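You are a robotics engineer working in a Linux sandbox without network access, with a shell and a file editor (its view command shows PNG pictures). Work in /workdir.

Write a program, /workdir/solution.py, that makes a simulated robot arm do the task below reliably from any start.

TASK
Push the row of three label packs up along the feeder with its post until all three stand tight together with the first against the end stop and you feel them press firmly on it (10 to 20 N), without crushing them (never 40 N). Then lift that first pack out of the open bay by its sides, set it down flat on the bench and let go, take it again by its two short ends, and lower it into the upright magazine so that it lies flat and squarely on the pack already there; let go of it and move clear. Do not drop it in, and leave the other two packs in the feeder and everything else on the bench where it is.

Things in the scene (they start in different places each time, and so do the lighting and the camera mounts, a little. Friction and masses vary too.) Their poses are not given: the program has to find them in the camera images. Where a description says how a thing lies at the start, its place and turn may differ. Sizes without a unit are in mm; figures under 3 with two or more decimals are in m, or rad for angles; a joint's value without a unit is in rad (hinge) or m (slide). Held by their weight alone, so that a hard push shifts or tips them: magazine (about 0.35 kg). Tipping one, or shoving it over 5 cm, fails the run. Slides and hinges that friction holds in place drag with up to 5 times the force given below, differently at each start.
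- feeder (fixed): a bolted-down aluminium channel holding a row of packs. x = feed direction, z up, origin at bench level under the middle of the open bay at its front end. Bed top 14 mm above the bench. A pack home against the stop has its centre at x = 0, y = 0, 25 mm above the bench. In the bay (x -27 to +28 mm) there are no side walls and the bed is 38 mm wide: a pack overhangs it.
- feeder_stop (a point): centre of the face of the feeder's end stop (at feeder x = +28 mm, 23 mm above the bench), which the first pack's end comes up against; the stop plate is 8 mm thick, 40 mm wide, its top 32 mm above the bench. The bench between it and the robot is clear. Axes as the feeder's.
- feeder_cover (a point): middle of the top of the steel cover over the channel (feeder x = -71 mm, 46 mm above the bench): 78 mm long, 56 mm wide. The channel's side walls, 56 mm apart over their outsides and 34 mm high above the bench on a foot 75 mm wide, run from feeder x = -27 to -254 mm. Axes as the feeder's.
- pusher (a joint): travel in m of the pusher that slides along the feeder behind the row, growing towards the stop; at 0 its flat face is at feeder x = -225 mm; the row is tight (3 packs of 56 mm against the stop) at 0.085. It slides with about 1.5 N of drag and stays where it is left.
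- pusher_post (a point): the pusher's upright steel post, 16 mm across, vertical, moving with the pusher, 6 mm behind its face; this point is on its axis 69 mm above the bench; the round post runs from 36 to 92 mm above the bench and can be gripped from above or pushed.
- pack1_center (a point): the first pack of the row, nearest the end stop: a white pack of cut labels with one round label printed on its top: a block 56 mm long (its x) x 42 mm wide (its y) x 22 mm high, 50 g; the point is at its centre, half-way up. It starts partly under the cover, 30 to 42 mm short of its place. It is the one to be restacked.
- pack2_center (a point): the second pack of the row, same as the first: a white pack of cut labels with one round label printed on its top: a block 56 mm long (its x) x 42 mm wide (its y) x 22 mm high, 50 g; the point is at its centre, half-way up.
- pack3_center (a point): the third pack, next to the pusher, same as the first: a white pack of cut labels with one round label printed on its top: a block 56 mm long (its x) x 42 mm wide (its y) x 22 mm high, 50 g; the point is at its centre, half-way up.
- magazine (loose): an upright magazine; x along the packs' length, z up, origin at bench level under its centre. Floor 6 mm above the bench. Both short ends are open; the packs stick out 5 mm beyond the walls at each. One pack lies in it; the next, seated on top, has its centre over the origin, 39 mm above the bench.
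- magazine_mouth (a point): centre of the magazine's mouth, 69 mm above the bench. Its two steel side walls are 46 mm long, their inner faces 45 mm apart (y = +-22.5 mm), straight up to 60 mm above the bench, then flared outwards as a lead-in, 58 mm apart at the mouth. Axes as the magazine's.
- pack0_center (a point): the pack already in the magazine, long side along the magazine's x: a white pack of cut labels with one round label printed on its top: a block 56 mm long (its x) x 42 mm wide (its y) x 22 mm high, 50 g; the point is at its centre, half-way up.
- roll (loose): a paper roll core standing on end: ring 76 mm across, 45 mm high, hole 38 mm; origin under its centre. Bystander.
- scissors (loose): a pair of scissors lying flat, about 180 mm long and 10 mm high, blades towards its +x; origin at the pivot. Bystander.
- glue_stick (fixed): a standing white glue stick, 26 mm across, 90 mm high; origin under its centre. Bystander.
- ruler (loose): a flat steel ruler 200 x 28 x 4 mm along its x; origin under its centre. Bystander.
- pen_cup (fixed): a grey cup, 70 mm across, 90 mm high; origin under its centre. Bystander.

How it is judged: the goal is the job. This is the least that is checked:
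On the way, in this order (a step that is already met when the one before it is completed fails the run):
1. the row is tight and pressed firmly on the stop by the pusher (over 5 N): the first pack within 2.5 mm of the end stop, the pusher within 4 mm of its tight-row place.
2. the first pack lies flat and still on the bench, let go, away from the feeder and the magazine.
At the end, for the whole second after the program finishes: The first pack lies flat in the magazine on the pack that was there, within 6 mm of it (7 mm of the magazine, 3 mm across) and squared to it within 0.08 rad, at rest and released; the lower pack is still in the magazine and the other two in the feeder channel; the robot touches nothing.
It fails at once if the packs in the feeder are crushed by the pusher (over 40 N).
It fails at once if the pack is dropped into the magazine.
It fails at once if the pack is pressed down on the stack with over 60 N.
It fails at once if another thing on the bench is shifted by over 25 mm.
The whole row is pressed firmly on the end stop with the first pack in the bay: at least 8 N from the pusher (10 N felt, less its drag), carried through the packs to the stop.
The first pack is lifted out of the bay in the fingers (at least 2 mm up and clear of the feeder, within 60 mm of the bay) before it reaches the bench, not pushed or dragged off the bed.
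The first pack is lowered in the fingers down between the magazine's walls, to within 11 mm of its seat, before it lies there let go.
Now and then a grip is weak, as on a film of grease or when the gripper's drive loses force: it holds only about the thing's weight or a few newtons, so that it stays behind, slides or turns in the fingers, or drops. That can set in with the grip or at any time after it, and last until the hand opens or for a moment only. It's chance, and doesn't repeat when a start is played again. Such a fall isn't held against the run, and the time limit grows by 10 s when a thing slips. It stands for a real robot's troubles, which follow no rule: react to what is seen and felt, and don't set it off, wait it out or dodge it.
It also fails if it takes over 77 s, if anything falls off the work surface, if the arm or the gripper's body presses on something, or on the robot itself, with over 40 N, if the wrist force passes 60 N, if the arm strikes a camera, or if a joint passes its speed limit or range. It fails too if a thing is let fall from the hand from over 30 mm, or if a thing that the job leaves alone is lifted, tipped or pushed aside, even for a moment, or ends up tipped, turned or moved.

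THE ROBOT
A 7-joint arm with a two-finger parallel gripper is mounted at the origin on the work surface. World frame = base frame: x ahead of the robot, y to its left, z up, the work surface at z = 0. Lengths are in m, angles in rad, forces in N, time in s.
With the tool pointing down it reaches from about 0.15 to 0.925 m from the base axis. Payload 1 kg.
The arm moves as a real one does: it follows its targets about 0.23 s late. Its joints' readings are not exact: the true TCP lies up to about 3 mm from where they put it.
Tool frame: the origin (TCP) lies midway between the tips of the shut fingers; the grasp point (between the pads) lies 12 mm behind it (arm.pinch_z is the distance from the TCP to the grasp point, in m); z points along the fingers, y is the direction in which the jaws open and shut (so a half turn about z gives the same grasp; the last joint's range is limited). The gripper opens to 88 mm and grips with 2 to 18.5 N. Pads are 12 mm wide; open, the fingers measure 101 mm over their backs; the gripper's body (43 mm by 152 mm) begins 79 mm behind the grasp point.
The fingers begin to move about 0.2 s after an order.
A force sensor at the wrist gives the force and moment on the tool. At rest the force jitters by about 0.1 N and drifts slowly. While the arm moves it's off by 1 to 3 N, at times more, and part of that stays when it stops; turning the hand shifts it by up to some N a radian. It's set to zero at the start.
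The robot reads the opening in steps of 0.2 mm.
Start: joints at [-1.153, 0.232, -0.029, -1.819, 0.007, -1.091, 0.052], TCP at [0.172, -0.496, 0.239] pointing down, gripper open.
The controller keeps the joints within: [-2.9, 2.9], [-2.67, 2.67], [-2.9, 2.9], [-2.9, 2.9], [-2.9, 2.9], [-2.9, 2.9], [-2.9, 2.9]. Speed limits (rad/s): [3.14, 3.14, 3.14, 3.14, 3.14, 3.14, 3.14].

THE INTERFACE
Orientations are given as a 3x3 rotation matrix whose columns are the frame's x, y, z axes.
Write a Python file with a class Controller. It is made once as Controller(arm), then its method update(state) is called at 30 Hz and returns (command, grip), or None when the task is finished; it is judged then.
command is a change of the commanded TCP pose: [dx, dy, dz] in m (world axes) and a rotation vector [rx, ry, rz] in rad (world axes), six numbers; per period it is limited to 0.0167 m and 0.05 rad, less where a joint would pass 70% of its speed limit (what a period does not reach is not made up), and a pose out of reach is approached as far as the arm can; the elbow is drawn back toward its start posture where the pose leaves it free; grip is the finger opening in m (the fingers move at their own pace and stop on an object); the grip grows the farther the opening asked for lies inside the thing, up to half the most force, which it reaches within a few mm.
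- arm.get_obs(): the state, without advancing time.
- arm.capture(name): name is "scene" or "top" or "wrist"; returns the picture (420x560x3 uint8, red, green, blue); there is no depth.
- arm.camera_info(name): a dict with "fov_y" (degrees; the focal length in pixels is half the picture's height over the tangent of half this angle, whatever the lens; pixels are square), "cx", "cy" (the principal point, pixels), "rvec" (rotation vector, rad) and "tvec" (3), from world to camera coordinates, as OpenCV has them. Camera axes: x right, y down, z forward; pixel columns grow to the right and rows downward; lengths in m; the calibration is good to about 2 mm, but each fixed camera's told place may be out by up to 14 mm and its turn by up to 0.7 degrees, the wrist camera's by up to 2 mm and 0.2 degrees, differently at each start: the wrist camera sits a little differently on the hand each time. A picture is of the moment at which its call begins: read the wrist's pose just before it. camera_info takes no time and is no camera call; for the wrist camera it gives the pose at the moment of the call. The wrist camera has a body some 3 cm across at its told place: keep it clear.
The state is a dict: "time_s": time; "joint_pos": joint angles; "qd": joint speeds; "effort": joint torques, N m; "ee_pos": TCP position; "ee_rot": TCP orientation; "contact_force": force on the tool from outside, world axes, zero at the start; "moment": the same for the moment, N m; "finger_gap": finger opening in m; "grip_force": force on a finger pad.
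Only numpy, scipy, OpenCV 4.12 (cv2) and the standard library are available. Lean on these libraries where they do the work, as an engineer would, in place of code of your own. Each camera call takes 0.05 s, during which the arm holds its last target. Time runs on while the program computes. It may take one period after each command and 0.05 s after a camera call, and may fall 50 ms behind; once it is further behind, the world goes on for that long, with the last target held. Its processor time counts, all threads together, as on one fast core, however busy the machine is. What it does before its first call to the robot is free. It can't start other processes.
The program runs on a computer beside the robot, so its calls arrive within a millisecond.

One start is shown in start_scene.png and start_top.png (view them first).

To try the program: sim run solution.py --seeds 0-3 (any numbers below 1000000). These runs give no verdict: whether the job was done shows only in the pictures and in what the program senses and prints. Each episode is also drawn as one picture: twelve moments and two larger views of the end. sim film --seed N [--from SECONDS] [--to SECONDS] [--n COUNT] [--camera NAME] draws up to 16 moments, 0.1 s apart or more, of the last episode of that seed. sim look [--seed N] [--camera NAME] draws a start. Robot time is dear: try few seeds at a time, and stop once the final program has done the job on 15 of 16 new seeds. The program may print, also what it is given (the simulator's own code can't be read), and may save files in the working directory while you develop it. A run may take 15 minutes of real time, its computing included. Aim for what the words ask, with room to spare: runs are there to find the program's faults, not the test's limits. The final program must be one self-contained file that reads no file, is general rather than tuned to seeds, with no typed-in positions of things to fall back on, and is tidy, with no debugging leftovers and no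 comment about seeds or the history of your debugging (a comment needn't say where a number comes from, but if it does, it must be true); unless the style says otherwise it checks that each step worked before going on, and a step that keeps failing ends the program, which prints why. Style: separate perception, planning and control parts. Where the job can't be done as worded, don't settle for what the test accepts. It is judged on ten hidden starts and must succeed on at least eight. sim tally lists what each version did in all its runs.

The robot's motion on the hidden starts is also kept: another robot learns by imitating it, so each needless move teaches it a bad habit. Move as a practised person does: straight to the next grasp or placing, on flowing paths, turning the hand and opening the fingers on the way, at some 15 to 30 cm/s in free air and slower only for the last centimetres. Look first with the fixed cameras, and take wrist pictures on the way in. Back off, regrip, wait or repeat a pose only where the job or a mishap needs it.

View /workdir/start_scene.png

View /workdir/start_top.png

```bash
cd /workdir; ls -la; sim --help; sim run --help; sim look --help; sim film --help; nproc; python3 -V
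```

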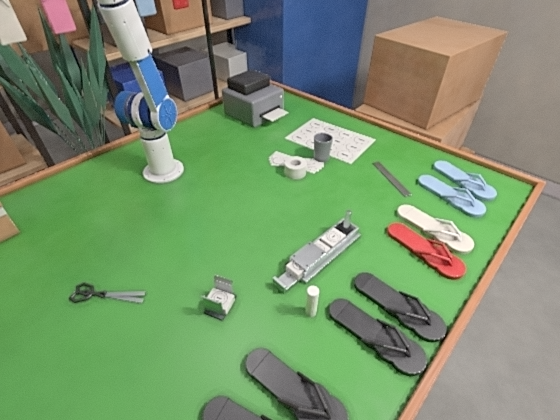

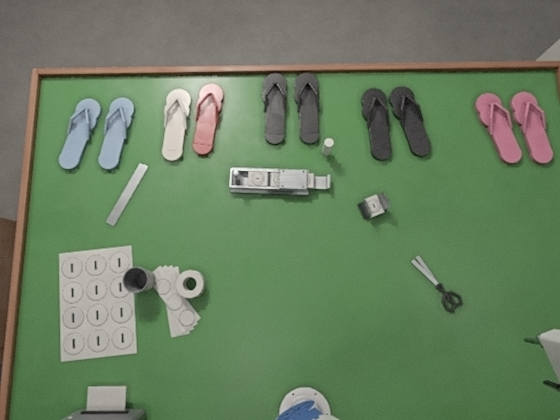

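```text
total 656
drwxr-xr-x  3 agent agent   4096 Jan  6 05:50 .
drwxr-xr-x 23 root  root    4096 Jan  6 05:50 ..
drwxr-xr-x  2 agent agent   4096 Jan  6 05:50 pics
-rw-r--r--  1 agent agent 356080 Jan  1  1970 start_scene.png
-rw-r--r--  1 agent agent 302510 Jan  1  1970 start_top.png
usage: sim [-h] {run,look,film,tally} ...

positional arguments:
  {run,look,film,tally}

options:
  -h, --help            show this help message and exit
usage: sim run [-h] [--seeds SEEDS] [--film] program

positional arguments:
  program

options:
  -h, --help     show this help message and exit
  --seeds SEEDS
  --film
usage: sim look [-h] [--seed SEED] [--camera CAMERA]

options:
  -h, --help       show this help message and exit
  --seed SEED
  --camera CAMERA
usage: sim film [-h] [--seed SEED] [--from START] [--to STOP] [--n N]
                [--camera CAMERA]

options:
  -h, --help       show this help message and exit
  --seed SEED
  --from START
  --to STOP
  --n N
  --camera CAMERA
4
Python 3.13.15
```

```bash
cd /workdir; for s in 0 1 2; do sim look --seed $s --camera top; done; sim look --seed 0 --camera wrist; sim look --seed 1; ls -la pics; sim tally; python3 -c "import cv2,scipy,numpy;print(cv2.__version__,scipy.__version__,numpy.__version__)"; pip list 2>/dev/null
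```

```text
picture: /workdir/pics/look_1.png
picture: /workdir/pics/look_2.png
picture: /workdir/pics/look_3.png
picture: /workdir/pics/look_4.png
picture: /workdir/pics/look_5.png
total 1544
drwxr-xr-x 2 agent agent   4096 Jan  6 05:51 .
drwxr-xr-x 3 agent agent   4096 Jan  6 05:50 ..
-rw-r--r-- 1 agent agent 302895 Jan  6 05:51 look_1.png
-rw-r--r-- 1 agent agent 304733 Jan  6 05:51 look_2.png
-rw-r--r-- 1 agent agent 310804 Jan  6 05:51 look_3.png
-rw-r--r-- 1 agent agent 283003 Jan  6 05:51 look_4.png
-rw-r--r-- 1 agent agent 362457 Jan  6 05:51 look_5.png
no runs yet
4.12.0 1.16.1 2.3.5
```

```bash
cd /workdir; python3 -c "
import cv2,numpy as np
I=[cv2.imread(f'pics/look_{i}.png') for i in range(1,6)]
print([i.shape for i in I])
I.append(cv2.imread('start_top.png'))
cv2.imwrite('m.png',np.vstack([np.hstack(I[:3]),np.hstack(I[3:])]))
a=cv2.resize(I[5][130:250,210:410],None,fx=6,fy=6,interpolation=cv2.INTER_CUBIC)
b=cv2.resize(cv2.imread('start_scene.png')[200:330,180:380],None,fx=6,fy=6,interpolation=cv2.INTER_CUBIC)
cv2.imwrite('z.png',np.vstack([a,b]))
"
```

View /workdir/m.png

View /workdir/z.png

```text
[(420, 560, 3), (420, 560, 3), (420, 560, 3), (420, 560, 3), (420, 560, 3)]
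```

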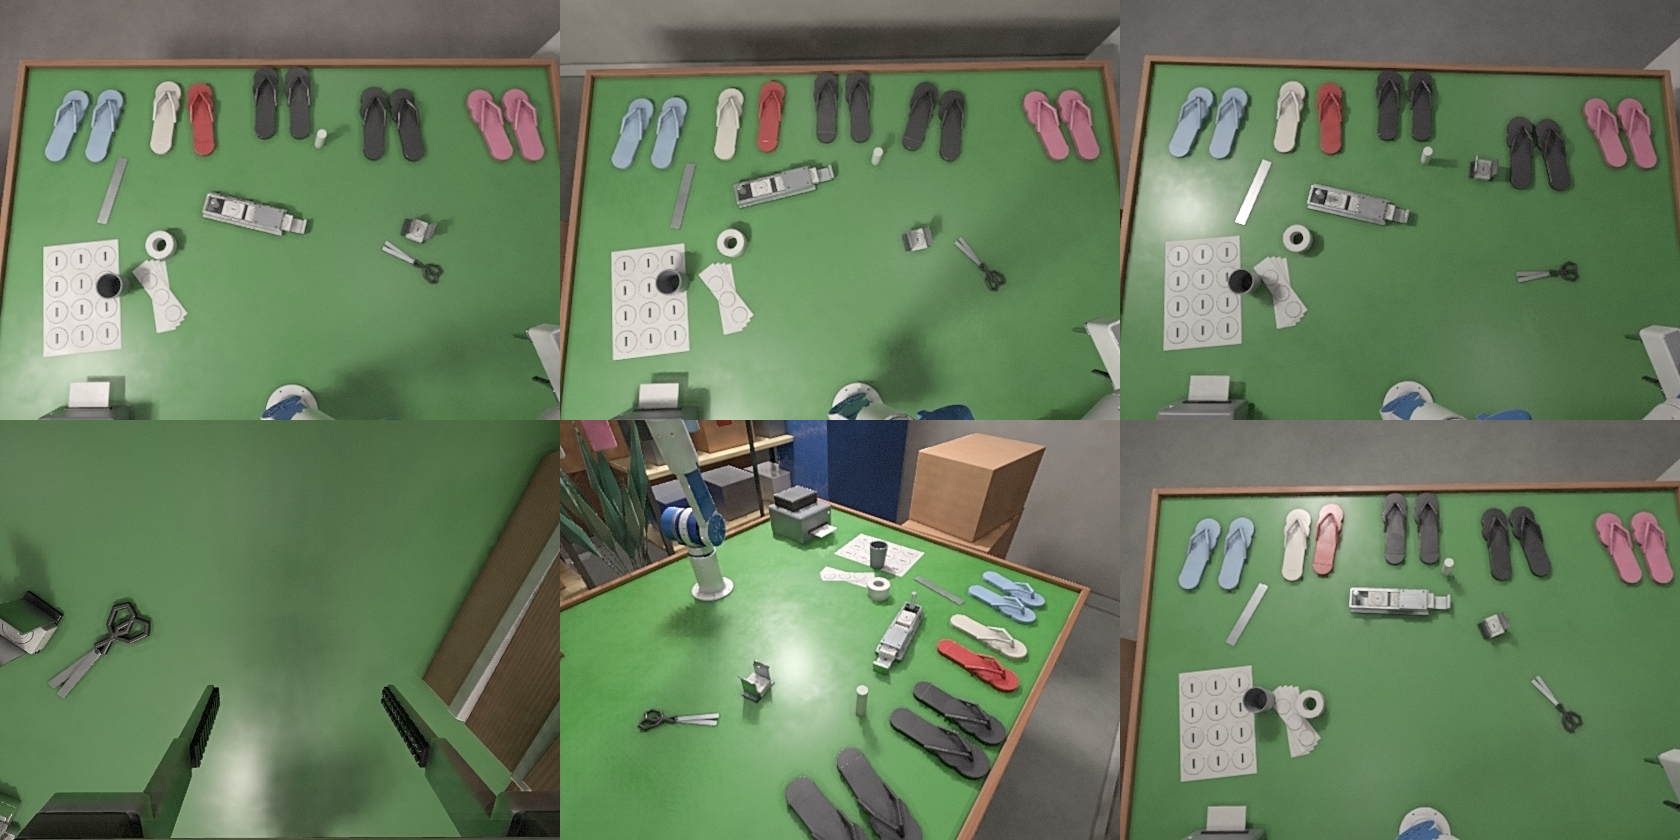

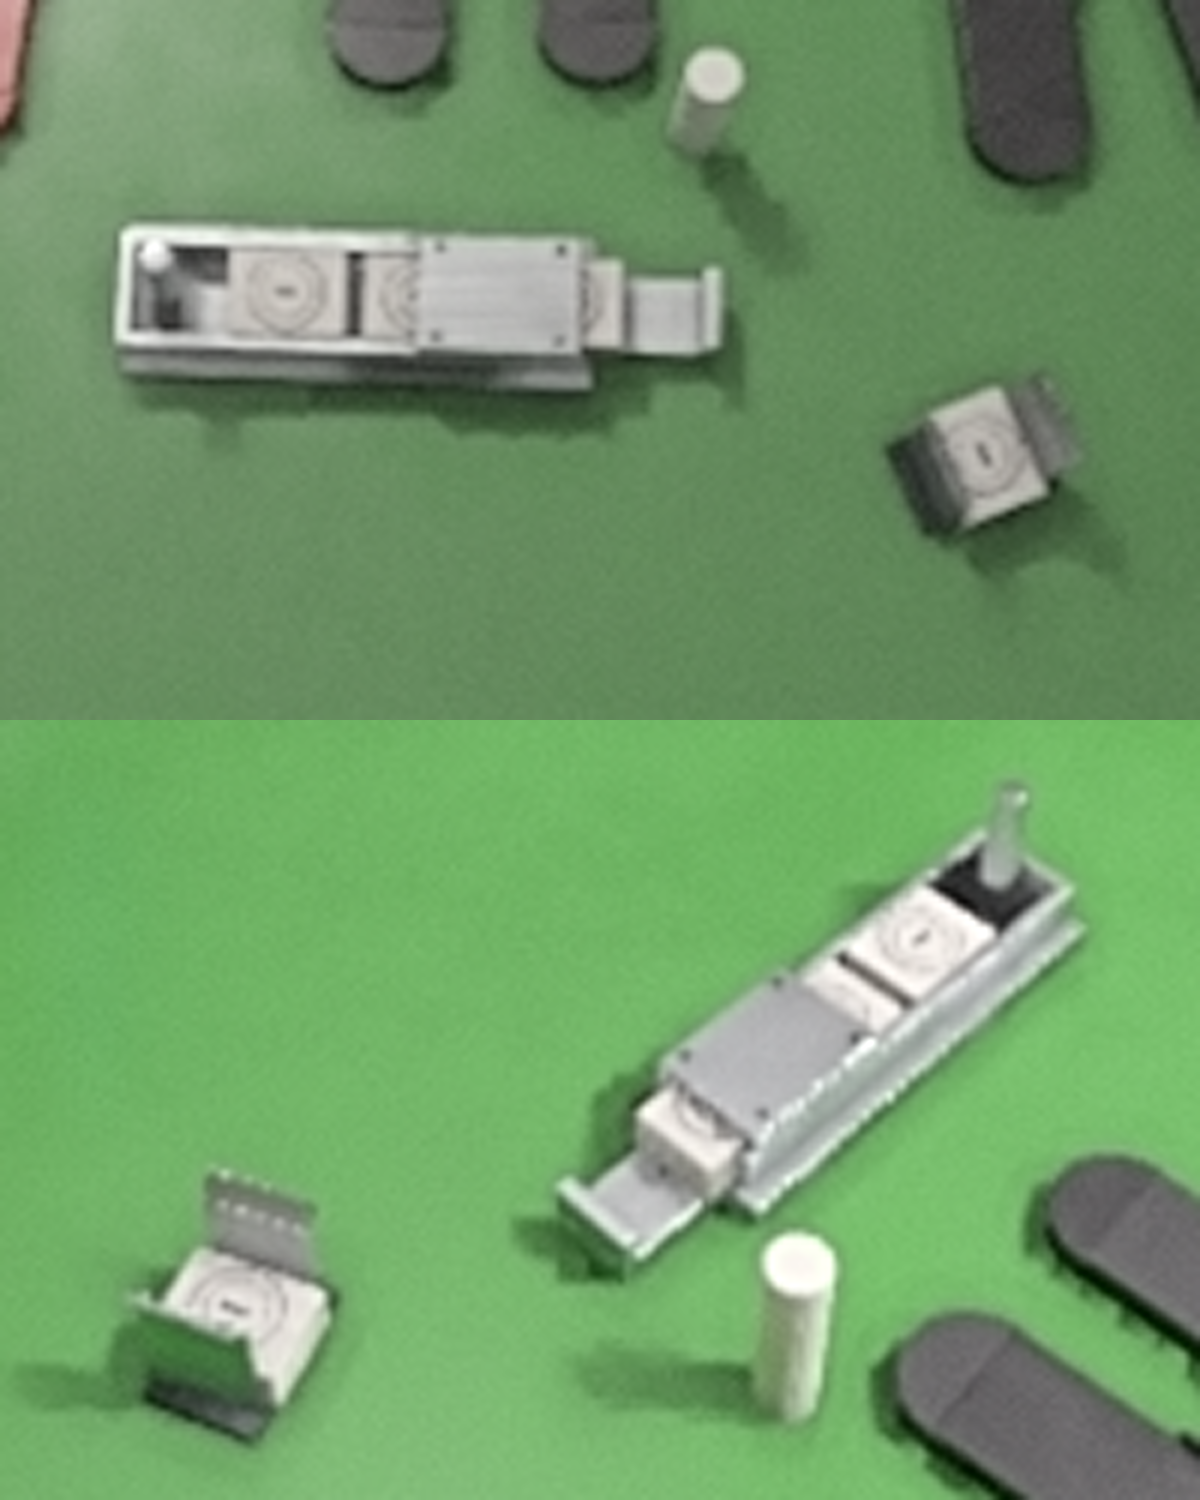

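```bash
cd /workdir; mkdir -p data; cat > probe0.py <<'E'
import numpy as np, cv2, pickle, time
np.set_printoptions(precision=4,suppress=True)
class Controller:
    def __init__(s,arm):
        s.arm=arm; print([a for a in dir(arm) if not a.startswith('_')], arm.pinch_z)
    def update(s,st):
        print(st)
        d={}
        for n in ('top','scene','wrist'):
            i=s.arm.camera_info(n); d[n]=(s.arm.capture(n),i); print(n,i)
            R=cv2.Rodrigues(np.array(i['rvec'],float))[0]; C=-R.T@np.array(i['tvec']); print(R,C)
        E=np.array(st['ee_rot']); print('cam in tool',E.T@R.T,E.T@(C-st['ee_pos']))
        pickle.dump(d,open('/workdir/data/p0.pkl','wb'))
        return None
E
sim run probe0.py --seeds 0; ls data pics
```

```text
seed 0: ran (1.45 s)
  peaks (forces smoothed over 0.04 s; joint_speed as a share of its limit): {'wrist_N': 0.01, 'joint_speed': 0.0}
  printed:
    ['IKError', 'camera_info', 'capture', 'get_obs', 'pinch_z'] 0.0115
    {'time_s': 0.0, 'joint_pos': array([-1.1535,  0.2315, -0.0286, -1.8203,  0.0076, -1.0911,  0.0521]), 'qd': array([-0.0006, -0.0006, -0.0009, -0.0003,  0.0002,  0.0022,  0.0007]), 'effort': array([ -0.0066, -13.185 ,  -0.3598,   5.8524,  -0.2208,   0.0273,
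             0.0057]), 'ee_pos': array([ 0.1719, -0.4955,  0.2381]), 'ee_rot': array([[ 0.3276, -0.9448, -0.0003],
           [-0.9448, -0.3276,  0.0012],
           [-0.0012, -0.0001, -1.    ]]), 'contact_force': array([0., 0., 0.]), 'moment': array([-0.0015, -0.001 , -0.0023]), 'grip_force': 0.0, 'finger_gap': 0.088128}
    top {'fov_y': 53.15784775325742, 'cx': 276.953651664069, 'cy': 210.14389247957237, 'rvec': array([ 2.1109, -2.1383,  0.2012]), 'tvec': array([0.0444, 0.5402, 1.1142])}
    [[-0.013  -0.9999  0.0011]
     [-0.9826  0.0126 -0.1855]
     [ 0.1854 -0.0035 -0.9827]] [0.3247 0.0415 1.195 ]
    scene {'fov_y': 64.09184374356255, 'cx': 279.25494561938143, 'cy': 211.83976832623898, 'rvec': array([ 2.2281,  0.8266, -0.3426]), 'tvec': array([-0.4277, -0.1589,  1.1855])}
    [[ 0.7586  0.6516  0.0021]
     [ 0.459  -0.5321 -0.7115]
     [-0.4624  0.5407 -0.7027]] [ 0.9456 -0.4469  0.721 ]
    wrist {'fov_y': 69.45413584922682, 'cx': 278.3976548834264, 'cy': 209.45315400116021, 'rvec': array([-0.5075,  3.0078,  0.4827]), 'tvec': array([0.0113, 0.4577, 0.5565])}
    [[-0.9446 -0.3282  0.0006]
     [-0.3115  0.8972  0.313 ]
     [-0.1032  0.2955 -0.9498]] [ 0.2108 -0.5714  0.3853]
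    cam in tool [[ 0.0006 -0.9501 -0.3119]
     [ 1.      0.0004  0.0008]
     [-0.0007 -0.3119  0.9501]] [ 0.0842 -0.0119 -0.1473]
1 run
data:
p0.pkl

pics:
look_1.png
look_2.png
look_3.png
look_4.png
look_5.png
```

```bash
cd /workdir; for s in $(seq 0 23); do f=$(sim look --seed $s --camera top | sed 's/picture: //'); cp $f data/top_$s.png; done; python3 -c "
import cv2,numpy as np
I=[cv2.imread(f'data/top_{i}.png')[90:350,90:490] for i in range(24)]
cv2.imwrite('m.png',np.vstack([np.hstack(I[i:i+4]) for i in range(0,24,4)]))
"
```

View /workdir/m.png

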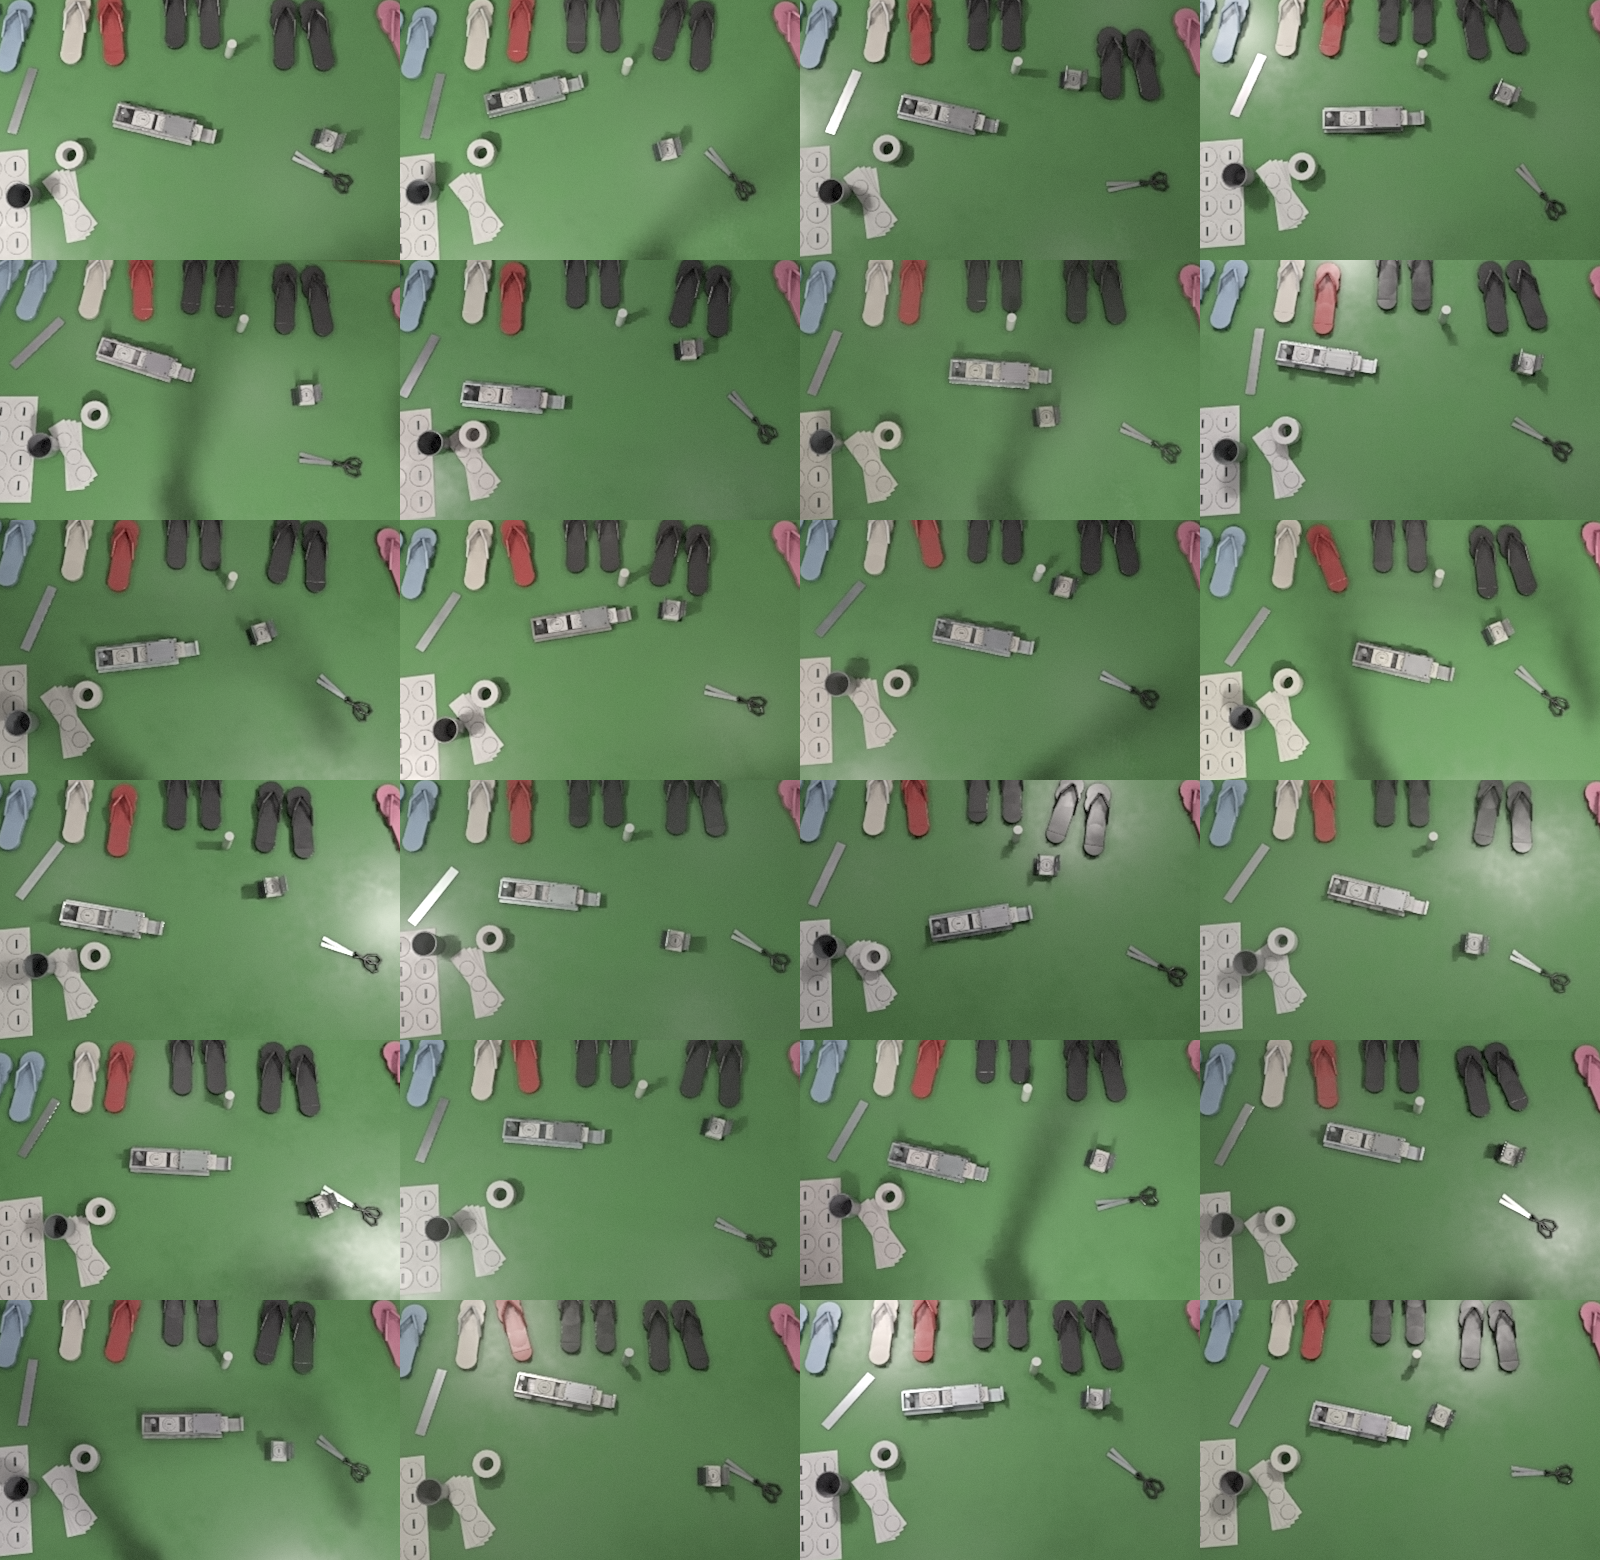

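```bash
cd /workdir; cat > probe1.py <<'E'
import numpy as np, cv2, pickle
from scipy.spatial.transform import Rotation as Ro
np.set_printoptions(precision=4,suppress=True)
def down(y): return np.array([[np.cos(y),np.sin(y),0],[np.sin(y),-np.cos(y),0],[0,0,-1]])
class Controller:
    def __init__(s,arm):
        s.arm=arm; s.g=None; s.log=[]; s.pics=[]; s.grip=.088
    def hit(s,px,z):
        i=s.arm.camera_info('top');R=cv2.Rodrigues(np.array(i['rvec'],float))[0]; C=-R.T@np.array(i['tvec']);f=210/np.tan(np.radians(i['fov_y']/2))
        d=R.T@[(px[0]-i['cx'])/f,(px[1]-i['cy'])/f,1]; return C+d*(z-C[2])/d[2]
    def snap(s,tag,n='wrist'):
        o=s.arm.get_obs();i=s.arm.camera_info(n); s.pics.append((tag,s.arm.capture(n),i,o))
    def go(s,p,y,T,snap=None):
        p0,y0=s.p.copy(),s.y; n=int(T*30)
        for k in range(1,n+1):
            u=k/n;u=u*u*(3-2*u); q=p0+(np.array(p)-p0)*u; yy=y0+(y-y0)*u
            c=np.r_[q-s.p,Ro.from_matrix(down(yy)@s.R.T).as_rotvec()]; s.p,s.y,s.R=q,yy,down(yy)
            if snap and k%12==0: s.snap(snap)
            yield c
    def wait(s,T):
        for k in range(int(T*30)): yield np.zeros(6)
    def run(s):
        s.p=np.array(s.st['ee_pos']);s.R=np.array(s.st['ee_rot']);s.y=np.arctan2(s.R[1,0],s.R[0,0])
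        s.snap('top','top')
        bay=s.hit((297,224),.03);post=s.hit((212,205),.09);mag=s.hit((418,229),.03)
        print(bay,post,mag)
        d=bay-post;y=np.arctan2(d[1],d[0]);d=np.array([np.cos(y),np.sin(y),0])
        for tag,p,yy,T,g in [('post_hi',np.r_[post[:2],.2],y,3.5,0),('post_lo',np.r_[post[:2],.12]-.02*d,y,1,0),('bay_hi',np.r_[bay[:2],.12],y,1.5,.06),('bay_lo',np.r_[bay[:2],.065],y,1,.06),
             ('mag_hi',np.r_[mag[:2],.16],y,2,.075),('mag_lo',np.r_[mag[:2],.1],y,1,.075),('mag_t',np.r_[mag[:2],.1],y+1.57,2,.042)]:
            s.grip=g
            yield from s.go(p,yy,T,'mv' if tag=='post_hi' else None); yield from s.wait(.9); s.snap(tag)
            if tag in('bay_lo',): s.snap('sc','scene')
            print(tag,s.st['time_s'],s.st['ee_pos']-s.p,Ro.from_matrix(s.st['ee_rot']@s.R.T).as_rotvec(),s.st['contact_force'],s.st['joint_pos'],s.st['finger_gap'])
    def update(s,st):
        s.st=st
        if s.g is None:s.g=s.run()
        try:c=next(s.g)
        except StopIteration:
            pickle.dump((s.log,s.pics),open('/workdir/data/p1.pkl','wb'));return None
        s.log.append((st,s.p.copy(),s.y,s.grip));return c,s.grip
E
sim run probe1.py --seeds 0; python3 -c "
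import pickle,cv2,numpy as np
L,P=pickle.load(open('data/p1.pkl','rb'))
print([p[0] for p in P])
I=[p[1][...,::-1] for p in P[5:]]
I=I[:12]+[I[0]*0]*(12-len(I))
cv2.imwrite('m.png',np.vstack([np.hstack(I[i:i+3]) for i in range(0,12,3)]))
for st,p,y,g in L[:150:5]: print(round(st['time_s'],3),np.round(p,4),np.round(st['ee_pos'],4),np.round(st['contact_force'],2),st['finger_gap'])
"
```

View /workdir/m.png

```text
seed 0: ran (20.45 s)
  peaks (forces smoothed over 0.04 s; joint_speed as a share of its limit): {'wrist_N': 0.4, 'joint_speed': 0.34}
  printed:
    [ 0.5043 -0.0184  0.03  ] [0.5495 0.2118 0.09  ] [ 0.4857 -0.3571  0.03  ]
    post_hi 4.85 [-0.     -0.0006  0.0004] [-0.0014  0.0008 -0.0001] [ 1.4964 -0.8623 -0.2244] [ 0.2157  0.3458  0.2615 -1.7567 -0.102  -1.0535  2.2781] 0.000576
    post_lo 6.8 [ 0.     -0.0006  0.0003] [-0.0012  0.0005  0.    ] [ 1.4683 -0.5377  0.095 ] [ 0.3528  0.4629  0.1249 -1.7838 -0.0722 -0.9003  2.2746] 0.000576
    bay_hi 9.25 [-0.     -0.0012  0.0005] [-0.0011  0.0003 -0.0014] [ 1.4019 -0.6536  0.1014] [ 0.042   0.3363 -0.0225 -1.9907  0.0087 -0.815   1.7812] 0.059904
    bay_lo 11.2 [ 0.0001 -0.0005  0.0004] [-0.0011  0.0004  0.    ] [ 1.464  -0.5681  0.0608] [ 0.0473  0.4229 -0.0277 -2.0275  0.016  -0.6918  1.7747] 0.059904
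    mag_hi 14.2 [ 0.0004 -0.0006 -0.0002] [-0.0008  0.001   0.0003] [ 1.5144 -0.4456  0.012 ] [-0.5493  0.446  -0.044  -1.7128  0.0214 -0.9837  1.1638] 0.075072
    mag_lo 16.15 [ 0.0001 -0.0005  0.0003] [-0.001   0.0005  0.0001] [ 1.5734 -0.5934 -0.0404] [-0.5702  0.5111 -0.0164 -1.7657  0.009  -0.8647  1.1745] 0.075072
    mag_t 19.1 [ 0.0002 -0.0005  0.0008] [-0.0007 -0.0015  0.0002] [-2.9789 -1.121  -0.0039] [-0.73    0.4853  0.1946 -1.8025 -0.1187 -0.8635 -0.2854] 0.042048
seed 0 drawn, picture: /workdir/pics/film_2_0.png
1 run
['top', 'mv', 'mv', 'mv', 'mv', 'mv', 'mv', 'mv', 'mv', 'post_hi', 'post_lo', 'bay_hi', 'bay_lo', 'sc', 'mag_hi', 'mag_lo', 'mag_t']
0.0 [ 0.172  -0.4953  0.2381] [ 0.1719 -0.4955  0.2381] [0. 0. 0.] 0.088128
0.217 [ 0.1755 -0.4888  0.2378] [ 0.1719 -0.4956  0.2383] [-0.21  0.27 -0.09] 0.088128
0.383 [ 0.1835 -0.4738  0.237 ] [ 0.1736 -0.4924  0.2384] [-0.77 -0.02  0.54] 0.07084800000000001
0.6 [ 0.1955 -0.4512  0.2357] [ 0.181  -0.4783  0.2377] [-0.69 -0.23 -0.14] 0.03072
0.767 [ 0.2112 -0.4219  0.2342] [ 0.1906 -0.4614  0.2367] [-1.61 -0.55  1.21] 0.003072
0.983 [ 0.2299 -0.3869  0.2323] [ 0.2088 -0.4278  0.235 ] [-0.56 -0.43 -1.08] 0.000576
1.15 [ 0.2512 -0.347   0.2301] [ 0.223  -0.4017  0.2336] [ 0.64 -0.18 -0.08] 0.000576
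1.317 [ 0.2746 -0.3031  0.2278] [ 0.2422 -0.3664  0.2317] [-1.34 -0.21 -0.69] 0.000576
1.533 [ 0.2997 -0.2562  0.2252] [ 0.2676 -0.3188  0.2293] [-0.56  0.5  -0.59] 0.000576
1.7 [ 0.3258 -0.2072  0.2226] [ 0.2892 -0.2788  0.2271] [ 0.36 -0.08 -0.19] 0.000576
1.917 [ 0.3526 -0.157   0.2199] [ 0.3204 -0.2208  0.224 ] [ 1.7  -0.1   0.46] 0.000576
2.083 [ 0.3796 -0.1065  0.2172] [ 0.342  -0.1803  0.2218] [ 0.28 -0.44 -0.15] 0.000576
2.3 [ 0.4062 -0.0567  0.2145] [ 0.3745 -0.118   0.2186] [0.91 1.36 0.92] 0.000576
2.467 [ 0.4319 -0.0085  0.2119] [ 0.3951 -0.0775  0.2162] [ 0.7  -0.03  0.08] 0.000576
2.633 [0.4564 0.0373 0.2094] [ 0.419  -0.0336  0.214 ] [ 0.97 -0.77 -0.13] 0.000576
2.85 [0.479  0.0797 0.2071] [0.4482 0.0213 0.2111] [ 1.56 -1.46  0.72] 0.000576
3.017 [0.4993 0.1178 0.2051] [0.4679 0.0583 0.2093] [ 0.33 -2.75  1.44] 0.000576
3.233 [0.5169 0.1507 0.2033] [0.494  0.1074 0.2067] [ 2.09 -0.87 -0.53] 0.000576
3.4 [0.5312 0.1774 0.2019] [0.5082 0.1372 0.2052] [ 0.62 -1.25  0.59] 0.000576
3.567 [0.5417 0.1971 0.2008] [0.5226 0.1646 0.2038] [ 1.48 -1.9  -0.22] 0.000576
3.783 [0.5479 0.2088 0.2002] [0.5366 0.1903 0.2022] [ 1.52 -1.02  0.63] 0.000576
3.95 [0.5495 0.2118 0.2   ] [0.5443 0.2025 0.2011] [ 1.46 -0.2  -0.38] 0.000576
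4.117 [0.5495 0.2118 0.2   ] [0.5482 0.2089 0.2005] [ 1.75 -1.   -0.02] 0.000576
4.283 [0.5495 0.2118 0.2   ] [0.5492 0.2105 0.2004] [ 1.63 -0.68 -0.17] 0.000576
4.45 [0.5495 0.2118 0.2   ] [0.5495 0.2109 0.2005] [ 1.56 -0.61 -0.32] 0.000576
4.617 [0.5495 0.2118 0.2   ] [0.5495 0.2111 0.2004] [ 1.44 -0.83 -0.23] 0.000576
4.783 [0.5495 0.2118 0.2   ] [0.5494 0.2111 0.2004] [ 1.36 -0.78 -0.25] 0.000576
5.0 [0.5497 0.2128 0.1961] [0.5496 0.2112 0.2004] [ 1.47 -0.76 -0.12] 0.000576
5.167 [0.5503 0.216  0.1827] [0.5501 0.2119 0.1984] [ 1.01 -1.6  -0.41] 0.000576
5.333 [0.5513 0.2206 0.164 ] [0.5514 0.2146 0.1897] [ 1.6  -0.75 -0.26] 0.000576
```

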